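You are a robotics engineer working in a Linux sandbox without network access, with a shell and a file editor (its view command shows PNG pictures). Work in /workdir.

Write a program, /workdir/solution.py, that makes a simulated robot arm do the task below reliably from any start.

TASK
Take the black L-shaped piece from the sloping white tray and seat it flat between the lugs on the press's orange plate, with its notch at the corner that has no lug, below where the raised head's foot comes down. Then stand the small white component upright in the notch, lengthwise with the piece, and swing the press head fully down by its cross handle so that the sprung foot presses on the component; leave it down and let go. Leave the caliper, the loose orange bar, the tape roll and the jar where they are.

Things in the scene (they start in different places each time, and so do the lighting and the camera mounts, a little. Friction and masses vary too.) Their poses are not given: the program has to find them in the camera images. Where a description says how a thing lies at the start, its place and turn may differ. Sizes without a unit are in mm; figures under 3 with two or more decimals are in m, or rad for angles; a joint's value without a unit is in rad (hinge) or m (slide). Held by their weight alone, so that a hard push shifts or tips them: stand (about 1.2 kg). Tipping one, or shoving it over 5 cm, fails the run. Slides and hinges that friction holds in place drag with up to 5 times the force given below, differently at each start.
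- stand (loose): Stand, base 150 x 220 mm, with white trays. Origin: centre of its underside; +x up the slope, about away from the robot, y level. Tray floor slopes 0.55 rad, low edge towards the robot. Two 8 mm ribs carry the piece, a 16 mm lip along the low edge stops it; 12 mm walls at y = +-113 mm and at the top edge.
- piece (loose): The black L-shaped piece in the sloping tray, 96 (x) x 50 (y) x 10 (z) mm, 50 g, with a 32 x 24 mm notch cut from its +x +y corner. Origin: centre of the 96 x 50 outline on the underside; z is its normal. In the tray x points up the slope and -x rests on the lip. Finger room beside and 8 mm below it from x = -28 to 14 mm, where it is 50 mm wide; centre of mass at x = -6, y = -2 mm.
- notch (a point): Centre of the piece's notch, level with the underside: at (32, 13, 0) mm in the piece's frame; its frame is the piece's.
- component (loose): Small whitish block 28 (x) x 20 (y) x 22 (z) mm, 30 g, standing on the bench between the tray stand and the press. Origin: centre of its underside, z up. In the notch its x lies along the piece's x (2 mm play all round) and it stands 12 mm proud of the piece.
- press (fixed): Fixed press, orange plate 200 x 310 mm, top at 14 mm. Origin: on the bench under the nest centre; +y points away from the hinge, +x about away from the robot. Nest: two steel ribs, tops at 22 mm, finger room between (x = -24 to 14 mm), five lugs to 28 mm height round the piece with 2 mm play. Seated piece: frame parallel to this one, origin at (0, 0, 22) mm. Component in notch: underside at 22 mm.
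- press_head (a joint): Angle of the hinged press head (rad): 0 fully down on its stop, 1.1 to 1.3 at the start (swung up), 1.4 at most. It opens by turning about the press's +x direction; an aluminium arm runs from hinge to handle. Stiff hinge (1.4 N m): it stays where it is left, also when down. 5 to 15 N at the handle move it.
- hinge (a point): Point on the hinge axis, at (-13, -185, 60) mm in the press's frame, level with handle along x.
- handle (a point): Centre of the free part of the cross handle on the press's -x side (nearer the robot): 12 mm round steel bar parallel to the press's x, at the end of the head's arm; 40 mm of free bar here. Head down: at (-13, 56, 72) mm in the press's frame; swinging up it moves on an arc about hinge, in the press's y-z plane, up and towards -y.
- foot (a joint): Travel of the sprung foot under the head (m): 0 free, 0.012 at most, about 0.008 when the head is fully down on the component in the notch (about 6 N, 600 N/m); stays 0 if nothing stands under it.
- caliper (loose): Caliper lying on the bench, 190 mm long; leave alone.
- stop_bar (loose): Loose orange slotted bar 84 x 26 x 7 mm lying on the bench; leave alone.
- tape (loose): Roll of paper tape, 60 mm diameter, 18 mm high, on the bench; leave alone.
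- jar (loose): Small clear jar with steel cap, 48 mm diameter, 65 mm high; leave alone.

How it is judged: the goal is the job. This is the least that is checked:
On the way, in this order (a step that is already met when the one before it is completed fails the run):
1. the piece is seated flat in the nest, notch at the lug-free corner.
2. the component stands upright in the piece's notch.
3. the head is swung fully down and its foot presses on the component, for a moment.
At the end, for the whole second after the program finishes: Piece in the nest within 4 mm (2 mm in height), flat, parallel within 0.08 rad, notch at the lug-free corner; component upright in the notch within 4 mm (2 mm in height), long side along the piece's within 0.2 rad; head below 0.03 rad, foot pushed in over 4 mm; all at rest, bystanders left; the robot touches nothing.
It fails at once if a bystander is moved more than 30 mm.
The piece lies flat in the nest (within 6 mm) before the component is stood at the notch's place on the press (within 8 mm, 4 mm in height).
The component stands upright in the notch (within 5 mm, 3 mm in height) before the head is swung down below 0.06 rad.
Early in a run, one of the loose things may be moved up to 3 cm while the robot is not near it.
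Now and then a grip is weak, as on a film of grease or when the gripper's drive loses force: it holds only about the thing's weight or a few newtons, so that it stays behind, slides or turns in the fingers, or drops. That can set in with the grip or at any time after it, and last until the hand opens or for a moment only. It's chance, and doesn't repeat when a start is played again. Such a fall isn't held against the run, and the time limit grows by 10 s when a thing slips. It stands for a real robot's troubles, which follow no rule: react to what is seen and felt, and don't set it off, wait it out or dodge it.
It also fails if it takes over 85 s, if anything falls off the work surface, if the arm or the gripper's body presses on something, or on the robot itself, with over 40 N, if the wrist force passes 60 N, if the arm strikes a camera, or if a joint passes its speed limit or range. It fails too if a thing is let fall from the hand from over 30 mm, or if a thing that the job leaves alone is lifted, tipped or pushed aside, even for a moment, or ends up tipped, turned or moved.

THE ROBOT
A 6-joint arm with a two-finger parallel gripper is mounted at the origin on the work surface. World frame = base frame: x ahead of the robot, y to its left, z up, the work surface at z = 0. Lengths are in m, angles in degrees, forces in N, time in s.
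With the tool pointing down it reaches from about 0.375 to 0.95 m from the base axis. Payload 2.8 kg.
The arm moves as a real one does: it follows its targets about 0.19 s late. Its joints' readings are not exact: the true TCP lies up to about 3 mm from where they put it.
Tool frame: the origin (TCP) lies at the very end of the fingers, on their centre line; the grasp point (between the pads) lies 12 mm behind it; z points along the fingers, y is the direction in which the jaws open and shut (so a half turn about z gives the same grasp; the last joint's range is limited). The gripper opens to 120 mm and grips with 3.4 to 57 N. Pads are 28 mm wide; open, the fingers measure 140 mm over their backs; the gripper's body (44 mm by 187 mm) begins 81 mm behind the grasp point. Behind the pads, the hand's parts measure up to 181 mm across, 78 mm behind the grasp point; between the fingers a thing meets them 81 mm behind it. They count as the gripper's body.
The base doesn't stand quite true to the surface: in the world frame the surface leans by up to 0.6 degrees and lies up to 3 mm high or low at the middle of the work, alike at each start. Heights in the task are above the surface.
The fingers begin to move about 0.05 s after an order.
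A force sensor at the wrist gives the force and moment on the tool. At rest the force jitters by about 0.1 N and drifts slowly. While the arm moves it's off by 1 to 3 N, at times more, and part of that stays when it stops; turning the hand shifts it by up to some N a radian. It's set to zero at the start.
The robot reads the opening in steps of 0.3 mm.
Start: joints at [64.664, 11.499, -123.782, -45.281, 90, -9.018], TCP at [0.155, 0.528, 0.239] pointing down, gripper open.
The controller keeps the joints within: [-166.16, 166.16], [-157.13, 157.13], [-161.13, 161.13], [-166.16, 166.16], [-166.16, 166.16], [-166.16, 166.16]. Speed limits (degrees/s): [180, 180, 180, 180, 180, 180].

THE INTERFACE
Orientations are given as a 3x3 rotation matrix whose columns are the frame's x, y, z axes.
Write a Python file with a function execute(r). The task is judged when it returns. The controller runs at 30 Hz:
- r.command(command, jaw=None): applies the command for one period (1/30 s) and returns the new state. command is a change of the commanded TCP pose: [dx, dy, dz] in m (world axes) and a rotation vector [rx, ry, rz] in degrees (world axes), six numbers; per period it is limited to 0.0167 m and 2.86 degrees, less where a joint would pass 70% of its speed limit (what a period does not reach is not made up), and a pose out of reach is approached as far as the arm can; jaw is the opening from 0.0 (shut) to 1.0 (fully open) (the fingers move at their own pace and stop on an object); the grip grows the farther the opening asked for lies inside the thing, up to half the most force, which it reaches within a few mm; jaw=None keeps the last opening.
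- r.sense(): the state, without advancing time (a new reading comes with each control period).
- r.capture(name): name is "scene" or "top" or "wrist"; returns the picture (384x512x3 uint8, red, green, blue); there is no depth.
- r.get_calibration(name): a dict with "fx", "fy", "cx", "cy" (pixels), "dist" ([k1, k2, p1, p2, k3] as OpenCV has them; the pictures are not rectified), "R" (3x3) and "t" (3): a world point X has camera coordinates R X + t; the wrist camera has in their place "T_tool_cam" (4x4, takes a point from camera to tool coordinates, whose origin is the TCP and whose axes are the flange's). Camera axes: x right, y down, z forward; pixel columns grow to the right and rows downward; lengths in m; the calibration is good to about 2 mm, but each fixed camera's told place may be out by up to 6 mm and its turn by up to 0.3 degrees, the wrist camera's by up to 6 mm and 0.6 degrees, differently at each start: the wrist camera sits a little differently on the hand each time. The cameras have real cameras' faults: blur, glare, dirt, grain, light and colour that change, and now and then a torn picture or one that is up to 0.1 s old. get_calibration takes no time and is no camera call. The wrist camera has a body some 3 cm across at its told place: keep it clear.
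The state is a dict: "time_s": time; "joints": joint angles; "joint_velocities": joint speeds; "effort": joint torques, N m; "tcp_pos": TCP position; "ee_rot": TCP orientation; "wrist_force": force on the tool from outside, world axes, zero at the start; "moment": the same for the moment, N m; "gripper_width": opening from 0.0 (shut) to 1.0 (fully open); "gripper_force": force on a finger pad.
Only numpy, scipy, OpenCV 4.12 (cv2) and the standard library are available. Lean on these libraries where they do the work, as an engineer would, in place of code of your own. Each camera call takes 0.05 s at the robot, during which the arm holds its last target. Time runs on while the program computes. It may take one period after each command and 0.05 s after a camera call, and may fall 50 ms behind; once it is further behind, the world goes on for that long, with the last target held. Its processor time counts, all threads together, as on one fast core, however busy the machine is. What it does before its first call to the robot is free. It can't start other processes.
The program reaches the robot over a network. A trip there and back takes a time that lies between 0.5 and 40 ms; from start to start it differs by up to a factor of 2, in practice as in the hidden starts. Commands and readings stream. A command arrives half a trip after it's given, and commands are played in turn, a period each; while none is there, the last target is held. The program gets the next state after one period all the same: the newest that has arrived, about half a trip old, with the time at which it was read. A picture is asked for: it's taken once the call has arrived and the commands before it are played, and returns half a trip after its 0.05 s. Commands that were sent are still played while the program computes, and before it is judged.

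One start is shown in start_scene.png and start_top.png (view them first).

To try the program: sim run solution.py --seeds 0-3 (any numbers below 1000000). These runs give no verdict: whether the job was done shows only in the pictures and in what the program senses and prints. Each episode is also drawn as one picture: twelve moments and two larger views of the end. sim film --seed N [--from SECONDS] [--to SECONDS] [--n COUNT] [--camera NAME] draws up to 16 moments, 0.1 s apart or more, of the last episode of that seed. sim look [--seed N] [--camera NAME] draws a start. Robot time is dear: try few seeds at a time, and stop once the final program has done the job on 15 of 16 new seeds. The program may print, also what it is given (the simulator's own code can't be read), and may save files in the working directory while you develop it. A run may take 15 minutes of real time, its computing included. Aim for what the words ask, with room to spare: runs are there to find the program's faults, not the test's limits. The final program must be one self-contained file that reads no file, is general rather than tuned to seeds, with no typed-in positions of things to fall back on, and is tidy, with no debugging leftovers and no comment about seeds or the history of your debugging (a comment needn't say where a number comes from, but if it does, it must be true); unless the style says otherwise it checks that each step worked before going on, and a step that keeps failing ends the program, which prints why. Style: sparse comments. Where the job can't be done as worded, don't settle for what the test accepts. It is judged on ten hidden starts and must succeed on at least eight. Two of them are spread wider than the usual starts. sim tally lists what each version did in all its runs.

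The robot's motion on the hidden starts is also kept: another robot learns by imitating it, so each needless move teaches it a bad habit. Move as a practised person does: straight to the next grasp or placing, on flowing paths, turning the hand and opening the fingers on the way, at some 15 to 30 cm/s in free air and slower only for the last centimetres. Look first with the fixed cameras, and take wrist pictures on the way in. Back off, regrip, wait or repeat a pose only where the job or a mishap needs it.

View /workdir/start_scene.png

View /workdir/start_top.png

```bash
cd /workdir; ls -la; sim --help; nproc; python3 -V; python3 -c "import matplotlib, PIL"
```

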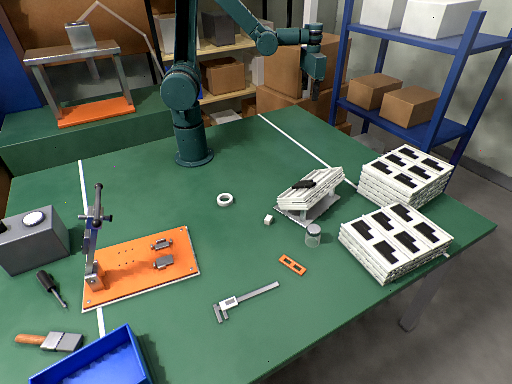

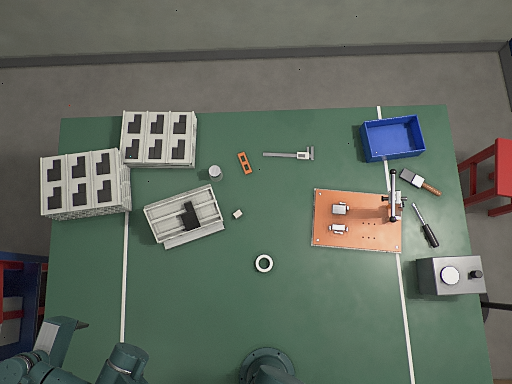

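```text
total 596
drwxr-xr-x  3 agent agent   4096 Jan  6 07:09 .
drwxr-xr-x 23 root  root    4096 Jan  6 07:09 ..
drwxr-xr-x  2 agent agent   4096 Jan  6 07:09 pics
-rw-r--r--  1 agent agent 331106 Jan  1  1970 start_scene.png
-rw-r--r--  1 agent agent 264291 Jan  1  1970 start_top.png
usage: sim [-h] {run,look,film,tally} ...

positional arguments:
  {run,look,film,tally}

options:
  -h, --help            show this help message and exit
4
Python 3.13.15
Traceback (most recent call last):
  File "<string>", line 1, in <module>
    import matplotlib, PIL
ModuleNotFoundError: No module named 'matplotlib'
```

```bash
cd /workdir; for c in run look film tally; do sim $c --help; done; ls pics; pip list 2>/dev/null
python3 -c "
import cv2
a=cv2.imread('start_top.png');cv2.imwrite('a.png',cv2.resize(a[140:290,130:440],None,fx=4,fy=4,interpolation=cv2.INTER_CUBIC))
a=cv2.imread('start_scene.png');cv2.imwrite('b.png',cv2.resize(a[150:330,60:370],None,fx=4,fy=4,interpolation=cv2.INTER_CUBIC))"
```

View /workdir/a.png

View /workdir/b.png

```text
usage: sim run [-h] [--seeds SEEDS] [--film] program

positional arguments:
  program

options:
  -h, --help     show this help message and exit
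  --seeds SEEDS
  --film
usage: sim look [-h] [--seed SEED] [--camera CAMERA]

options:
  -h, --help       show this help message and exit
  --seed SEED
  --camera CAMERA
usage: sim film [-h] [--seed SEED] [--from START] [--to STOP] [--n N]
                [--camera CAMERA]

options:
  -h, --help       show this help message and exit
  --seed SEED
  --from START
  --to STOP
  --n N
  --camera CAMERA
usage: sim tally [-h] [program]

positional arguments:
  program

options:
  -h, --help  show this help message and exit
```

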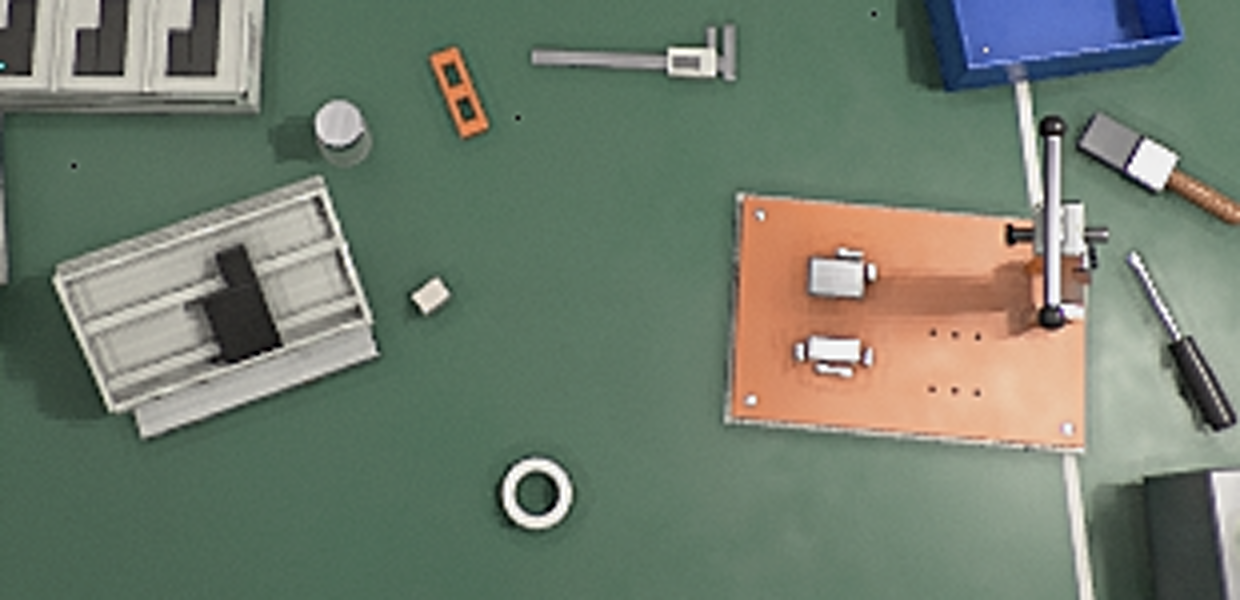

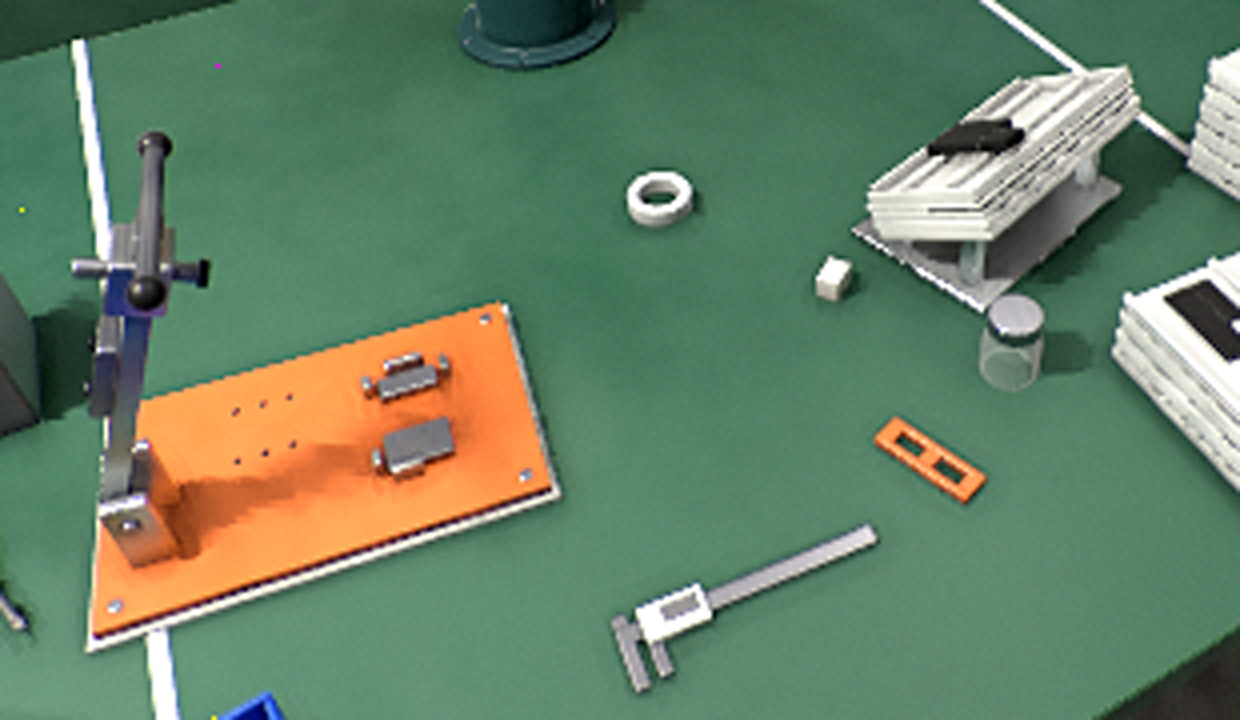

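```bash
cd /workdir; mkdir -p d; cat > probe.py <<'E'
import numpy as np, cv2, pickle, time, os
def execute(r):
    s=r.sense()
    out={'s':s}
    for n in ('top','scene','wrist'):
        out[n]=[r.capture(n) for _ in range(2)]; out['c'+n]=r.get_calibration(n)
    k=len([f for f in os.listdir('d') if f.startswith('p')])
    pickle.dump(out,open('d/p%d_%d.pkl'%(k,os.getpid()),'wb'))
    np.set_printoptions(precision=4,suppress=True)
    print(s)
    for n in ('top','scene','wrist'): print(out['c'+n])
E
time sim run probe.py --seeds 0-0; ls d pics; time sim look --seed 1 --camera top
```

```text
seed 0: ran (1.74 s)
  peaks (forces smoothed over 0.04 s; joint_speed as a share of its limit): {'wrist_N': 1.13, 'joint_speed': 0.01}
  printed:
    {'time_s': 0.0, 'joints': array([  64.6603,   11.7863, -124.1668,  -45.0045,   89.9984,   -9.0217]), 'joint_velocities': array([-0.0074,  0.7666, -1.3286,  0.904 , -0.1485, -0.0034]), 'effort': array([  0.0775, -23.0238,  15.1189,  -3.8211,  -0.0008,   0.0137]), 'tcp_pos': array([0.1524, 0.5233, 0.2318]), 'ee_rot': array([[ 0.2809,  0.9597, -0.0071],
           [ 0.9596, -0.281 , -0.015 ],
           [-0.0164, -0.0026, -0.9999]]), 'wrist_force': array([0., 0., 0.]), 'moment': array([-0.    , -0.0005,  0.0003]), 'gripper_force': 0.0, 'gripper_width': 1.0001332445036641}
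    {'fx': 368.848, 'fy': 368.73066666666665, 'cx': 257.58, 'cy': 191.2493333333333, 'dist': array([ 0.0076, -0.0499, -0.0001, -0.0005,  0.0331]), 'R': array([[-0.025 , -0.9997, -0.0032],
           [-0.9756,  0.0251, -0.2183],
           [ 0.2183, -0.0024, -0.9759]]), 't': array([0.0202, 0.603 , 1.1966])}
    {'fx': 292.944, 'fy': 292.98400000000004, 'cx': 257.092, 'cy': 187.996, 'dist': array([-0.033 ,  0.0374,  0.0003, -0.0001, -0.013 ]), 'R': array([[ 0.4631,  0.8863,  0.0067],
           [ 0.581 , -0.2979, -0.7574],
           [-0.6693,  0.3546, -0.6529]]), 't': array([-0.2803, -0.1867,  1.3652])}
    {'fx': 311.91200000000003, 'fy': 311.576, 'cx': 257.7, 'cy': 191.044, 'dist': array([-0.055 ,  0.063 , -0.001 ,  0.0001, -0.0207]), 'T_tool_cam': array([[ 0.0005, -0.9719, -0.2353,  0.0657],
           [ 1.    ,  0.0004,  0.0005,  0.0032],
           [-0.0004, -0.2353,  0.9719, -0.163 ],
           [ 0.    ,  0.    ,  0.    ,  1.    ]])}
1 run
d:
p0_897.pkl

pics:
picture: /workdir/pics/look_1.png

real	0m3.489s
user	0m0.026s
sys	0m0.000s

real	0m1.635s
user	0m0.023s
sys	0m0.004s
```

```bash
cd /workdir; mv d/p0_* d/s0.pkl; sed -i '/print/d' probe.py; for s in 1 2 3 4 5 6 7 8 9 10 11; do sim run probe.py --seeds $s-$s >/dev/null; mv d/p0_* d/s$s.pkl; done
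python3 -c "
import cv2,pickle,numpy as np
D=[pickle.load(open(f'd/s{i}.pkl','rb')) for i in range(12)]
for n in ('top','scene'):
  cv2.imwrite(n+'.png',np.vstack([np.hstack([D[3*j+i][n][0][:,:,::-1] for i in range(3)]) for j in range(4)]))
cv2.imwrite('a.png',D[0]['wrist'][0][:,:,::-1])
for d in D: print([(-d['c'+n]['R'].T@d['c'+n]['t']).round(3) for n in ('top','scene')], d['cwrist']['T_tool_cam'][:3,3].round(4),d['s']['tcp_pos'].round(3))
"
```

View /workdir/top.png

View /workdir/scene.png

View /workdir/a.png

```text
[array([0.328, 0.008, 1.299]), array([ 1.152, -0.291,  0.752])] [ 0.0657  0.0032 -0.163 ] [0.152 0.523 0.232]
[array([0.31 , 0.018, 1.32 ]), array([ 1.155, -0.313,  0.713])] [ 0.0657  0.0033 -0.163 ] [0.152 0.523 0.232]
[array([0.321, 0.035, 1.326]), array([ 1.171, -0.285,  0.738])] [ 0.0657  0.0033 -0.163 ] [0.152 0.523 0.232]
[array([0.334, 0.019, 1.327]), array([ 1.171, -0.301,  0.739])] [ 0.0657  0.0032 -0.163 ] [0.152 0.523 0.232]
[array([0.311, 0.005, 1.324]), array([ 1.168, -0.275,  0.739])] [ 0.0657  0.0033 -0.163 ] [0.152 0.523 0.232]
[array([0.32 , 0.03 , 1.312]), array([ 1.158, -0.303,  0.738])] [ 0.0657  0.0033 -0.163 ] [0.152 0.523 0.232]
[array([0.347, 0.004, 1.314]), array([ 1.154, -0.297,  0.744])] [ 0.0657  0.0033 -0.163 ] [0.152 0.523 0.232]
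[array([0.307, 0.009, 1.304]), array([ 1.146, -0.308,  0.713])] [ 0.0657  0.0033 -0.163 ] [0.152 0.523 0.232]
[array([0.342, 0.027, 1.316]), array([ 1.185, -0.292,  0.713])] [ 0.0657  0.0033 -0.163 ] [0.152 0.523 0.232]
[array([0.32 , 0.018, 1.325]), array([ 1.16 , -0.284,  0.725])] [ 0.0657  0.0033 -0.163 ] [0.152 0.523 0.232]
[array([0.347, 0.009, 1.331]), array([ 1.155, -0.286,  0.736])] [ 0.0657  0.0033 -0.163 ] [0.152 0.523 0.232]
[array([0.317, 0.01 , 1.331]), array([ 1.147, -0.275,  0.737])] [ 0.0657  0.0033 -0.163 ] [0.152 0.523 0.232]
```

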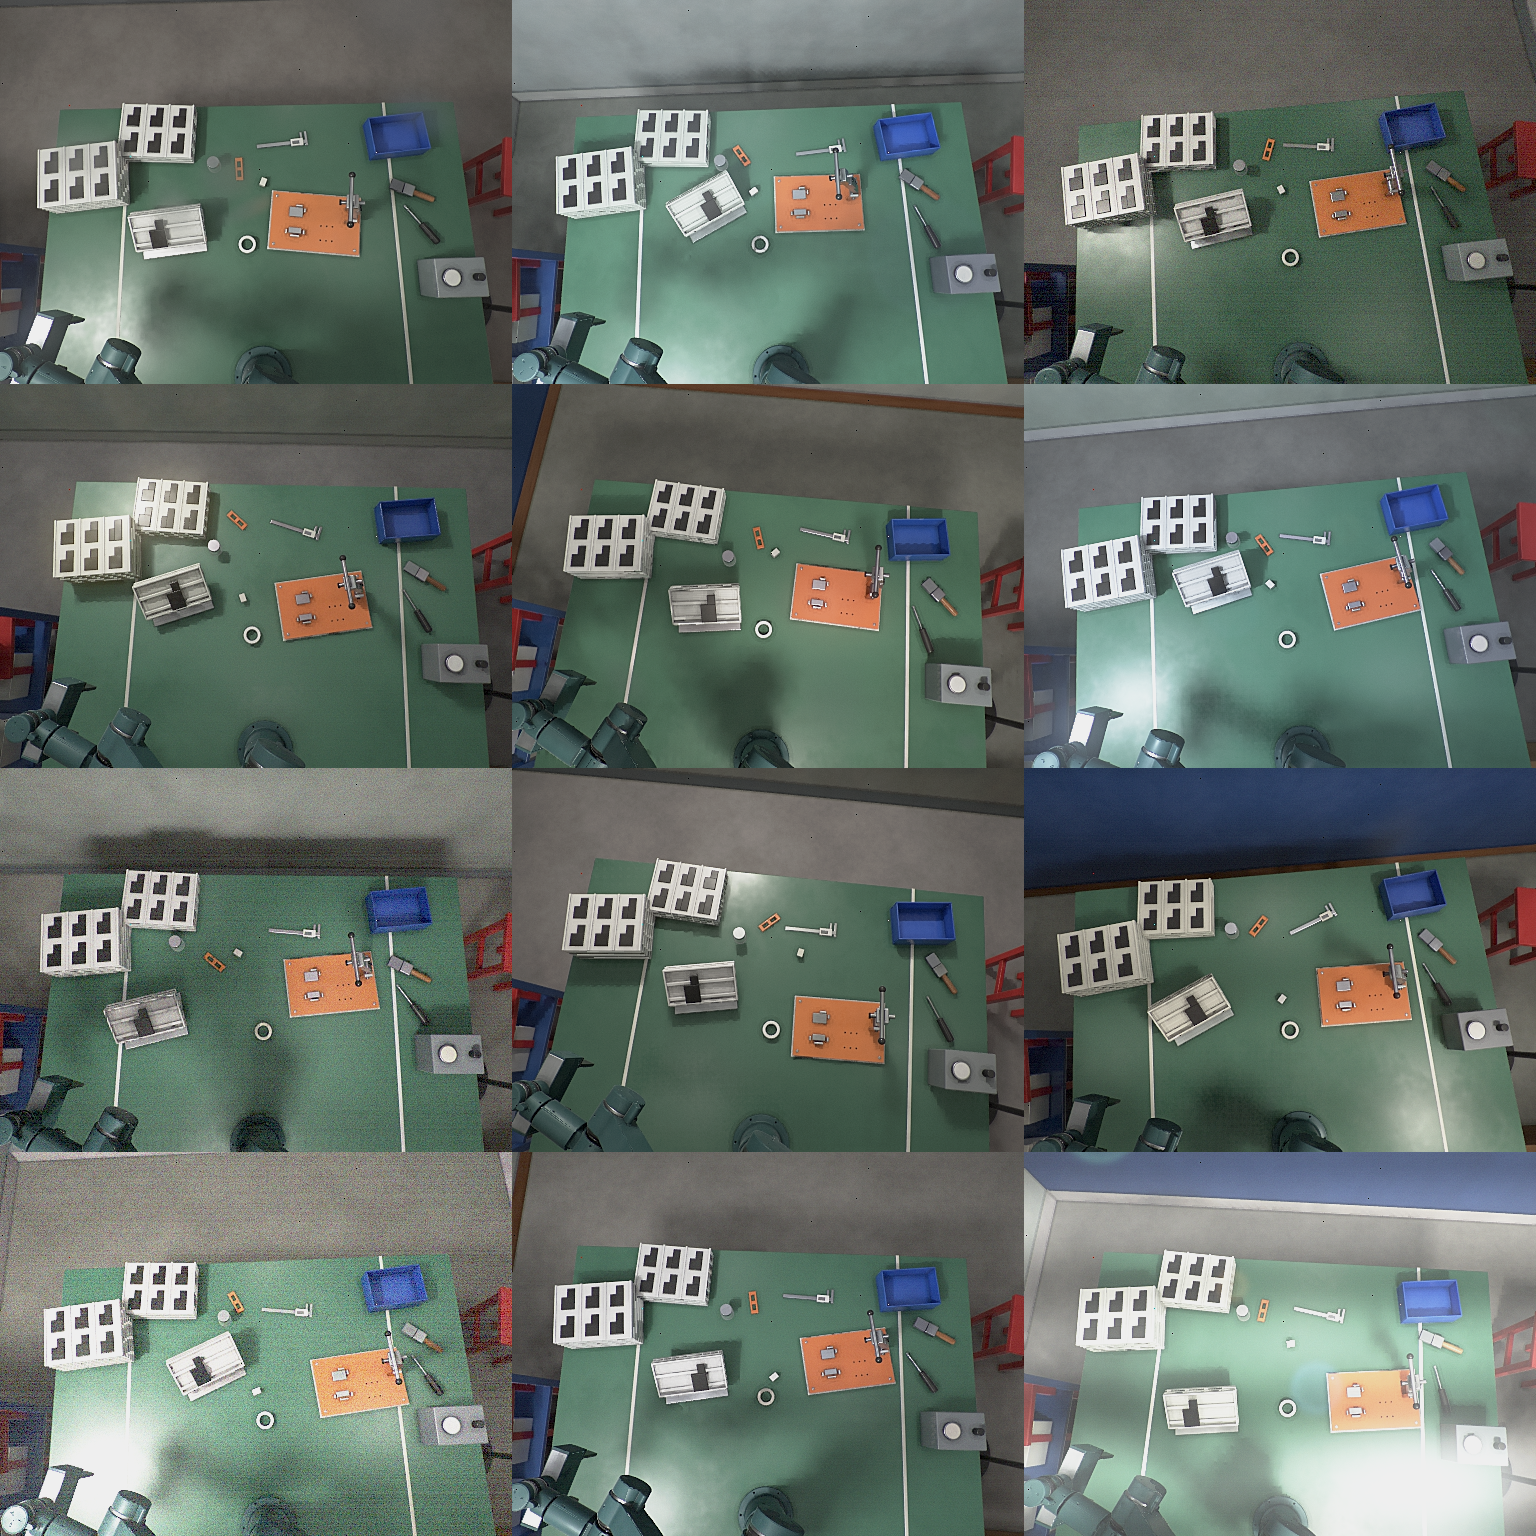

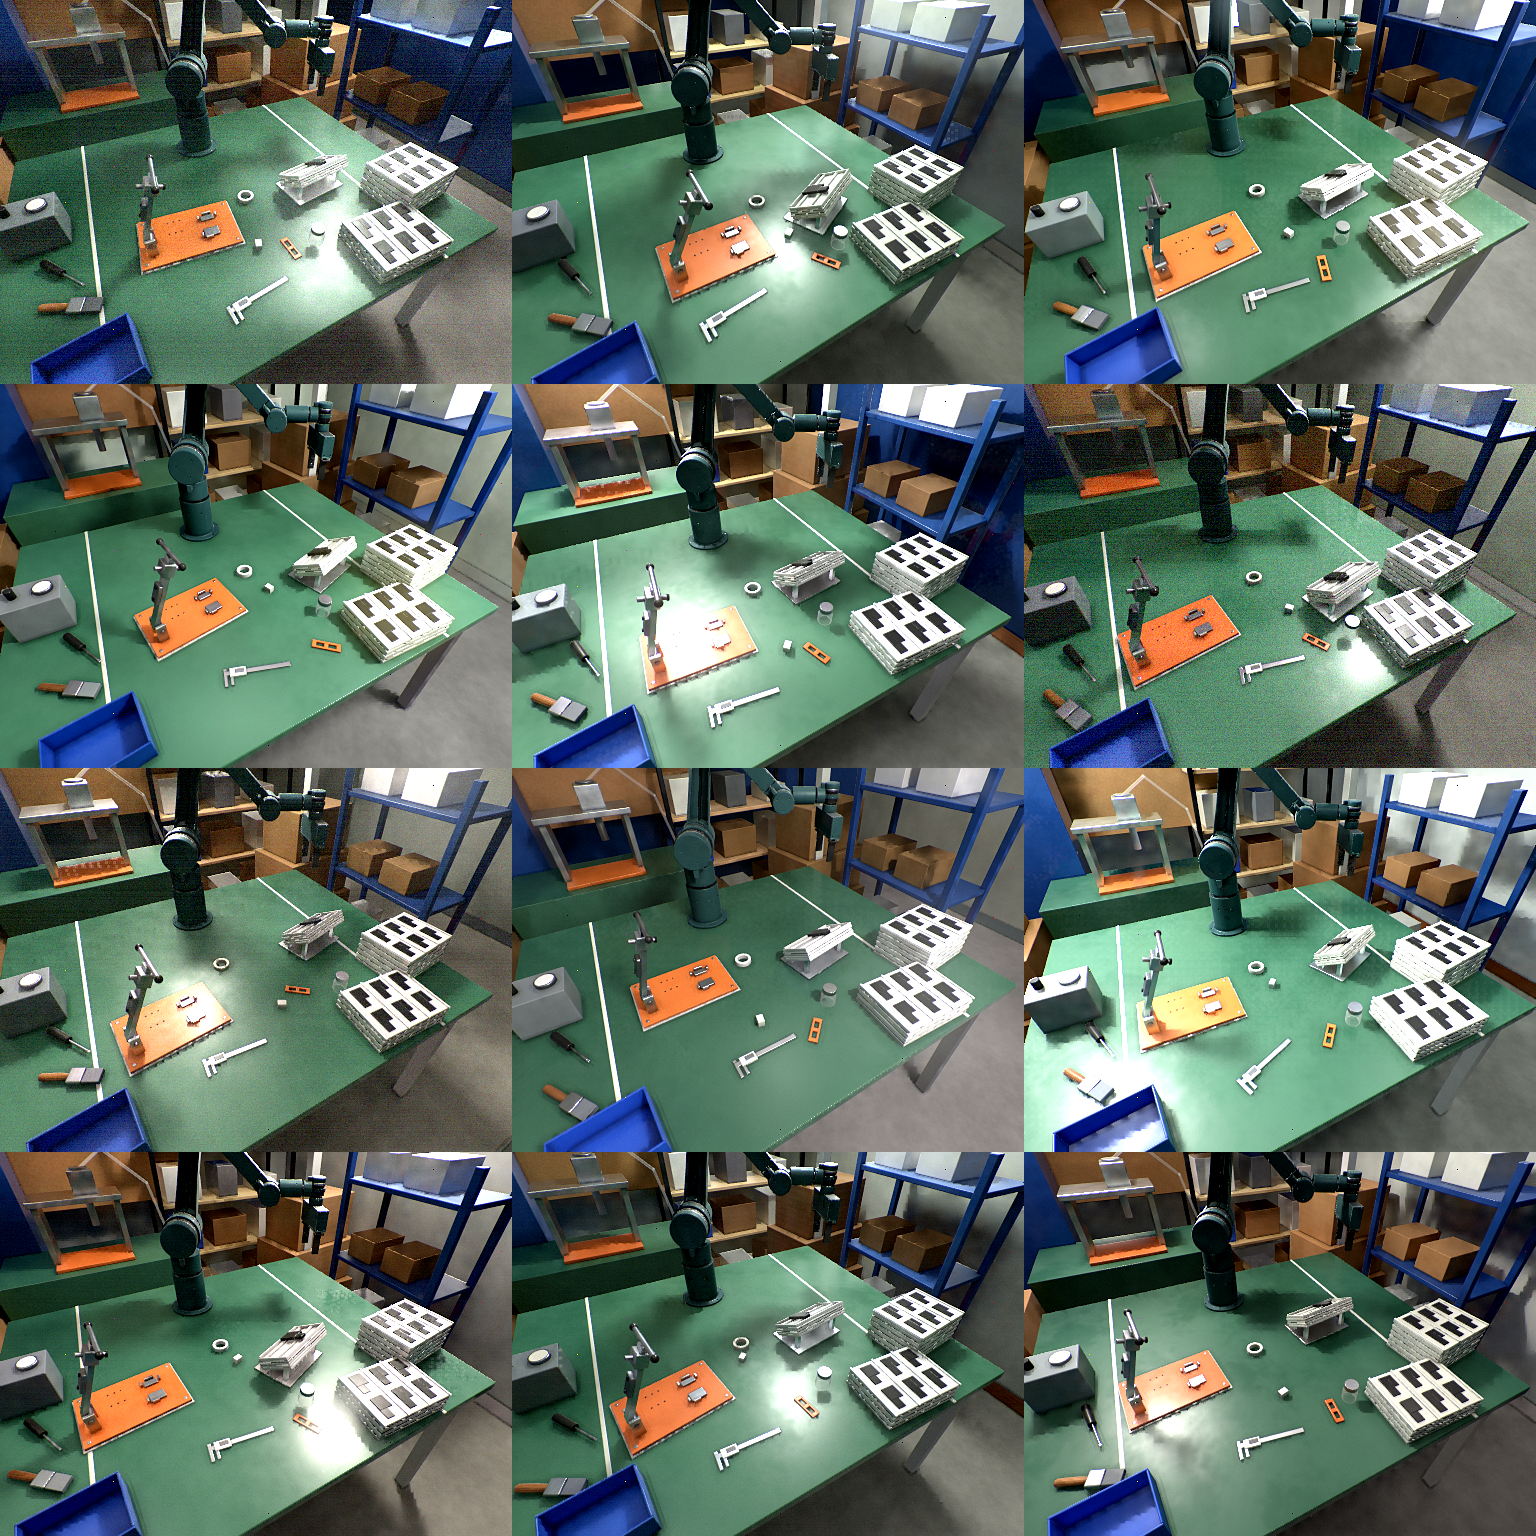

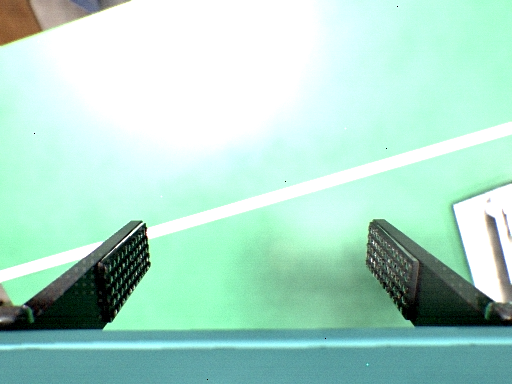

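```bash
cd /workdir; cat > lib.py <<'E'
import numpy as np, cv2, pickle
from scipy.spatial.transform import Rotation as Rot
np.set_printoptions(precision=4,suppress=True,linewidth=160)
class Cam:
    def __init__(s,c,R=None,t=None):
        s.K=np.array([[c['fx'],0,c['cx']],[0,c['fy'],c['cy']],[0,0,1]]); s.d=np.array(c['dist'],float)
        s.R=np.array(c['R']) if R is None else R; s.t=np.array(c['t']) if t is None else t
        s.o=-s.R.T@s.t
    def proj(s,P):
        P=np.asarray(P,float); return cv2.projectPoints(P.reshape(-1,3),cv2.Rodrigues(s.R)[0],s.t,s.K,s.d)[0].reshape(P.shape[:-1]+(2,))
    def ray(s,uv):
        n=cv2.undistortPoints(np.array(uv,float).reshape(1,1,2),s.K,s.d)[0,0]; v=s.R.T@np.r_[n,1]; return v/np.linalg.norm(v)
    def onz(s,uv,z):
        v=s.ray(uv); return s.o+v*(z-s.o[2])/v[2]
def wcam(c,st):
    T=np.eye(4);T[:3,:3]=st['ee_rot'];T[:3,3]=st['tcp_pos'];T=np.linalg.inv(T@np.array(c['T_tool_cam']));return Cam(c,T[:3,:3],T[:3,3])
def tri(cs,uvs):
    A=np.zeros((3,3));b=np.zeros(3)
    for c,u in zip(cs,uvs):
        v=c.ray(u);M=np.eye(3)-np.outer(v,v);A+=M;b+=M@c.o
    return np.linalg.solve(A,b)
def rect(img,c,x0,x1,y0,y1,z,res):
    X,Y=np.meshgrid(np.arange(x1,x0,-res),np.arange(y1,y0,-res),indexing='ij')
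    uv=c.proj(np.stack([X,Y,X*0+z],-1)).astype('f4'); return cv2.remap(img,uv,None,cv2.INTER_CUBIC)
E
python3 -c "
from lib import *
d=pickle.load(open('d/s1.pkl','rb'))
T,S=Cam(d['ctop']),Cam(d['cscene'])
cv2.imwrite('a.png',np.vstack([cv2.resize(d['top'][0][140:260,140:380,::-1],None,fx=5,fy=5,interpolation=cv2.INTER_CUBIC),cv2.resize(d['scene'][0][160:310,120:360,::-1],None,fx=5,fy=5,interpolation=cv2.INTER_CUBIC)]))
"
```

View /workdir/a.png

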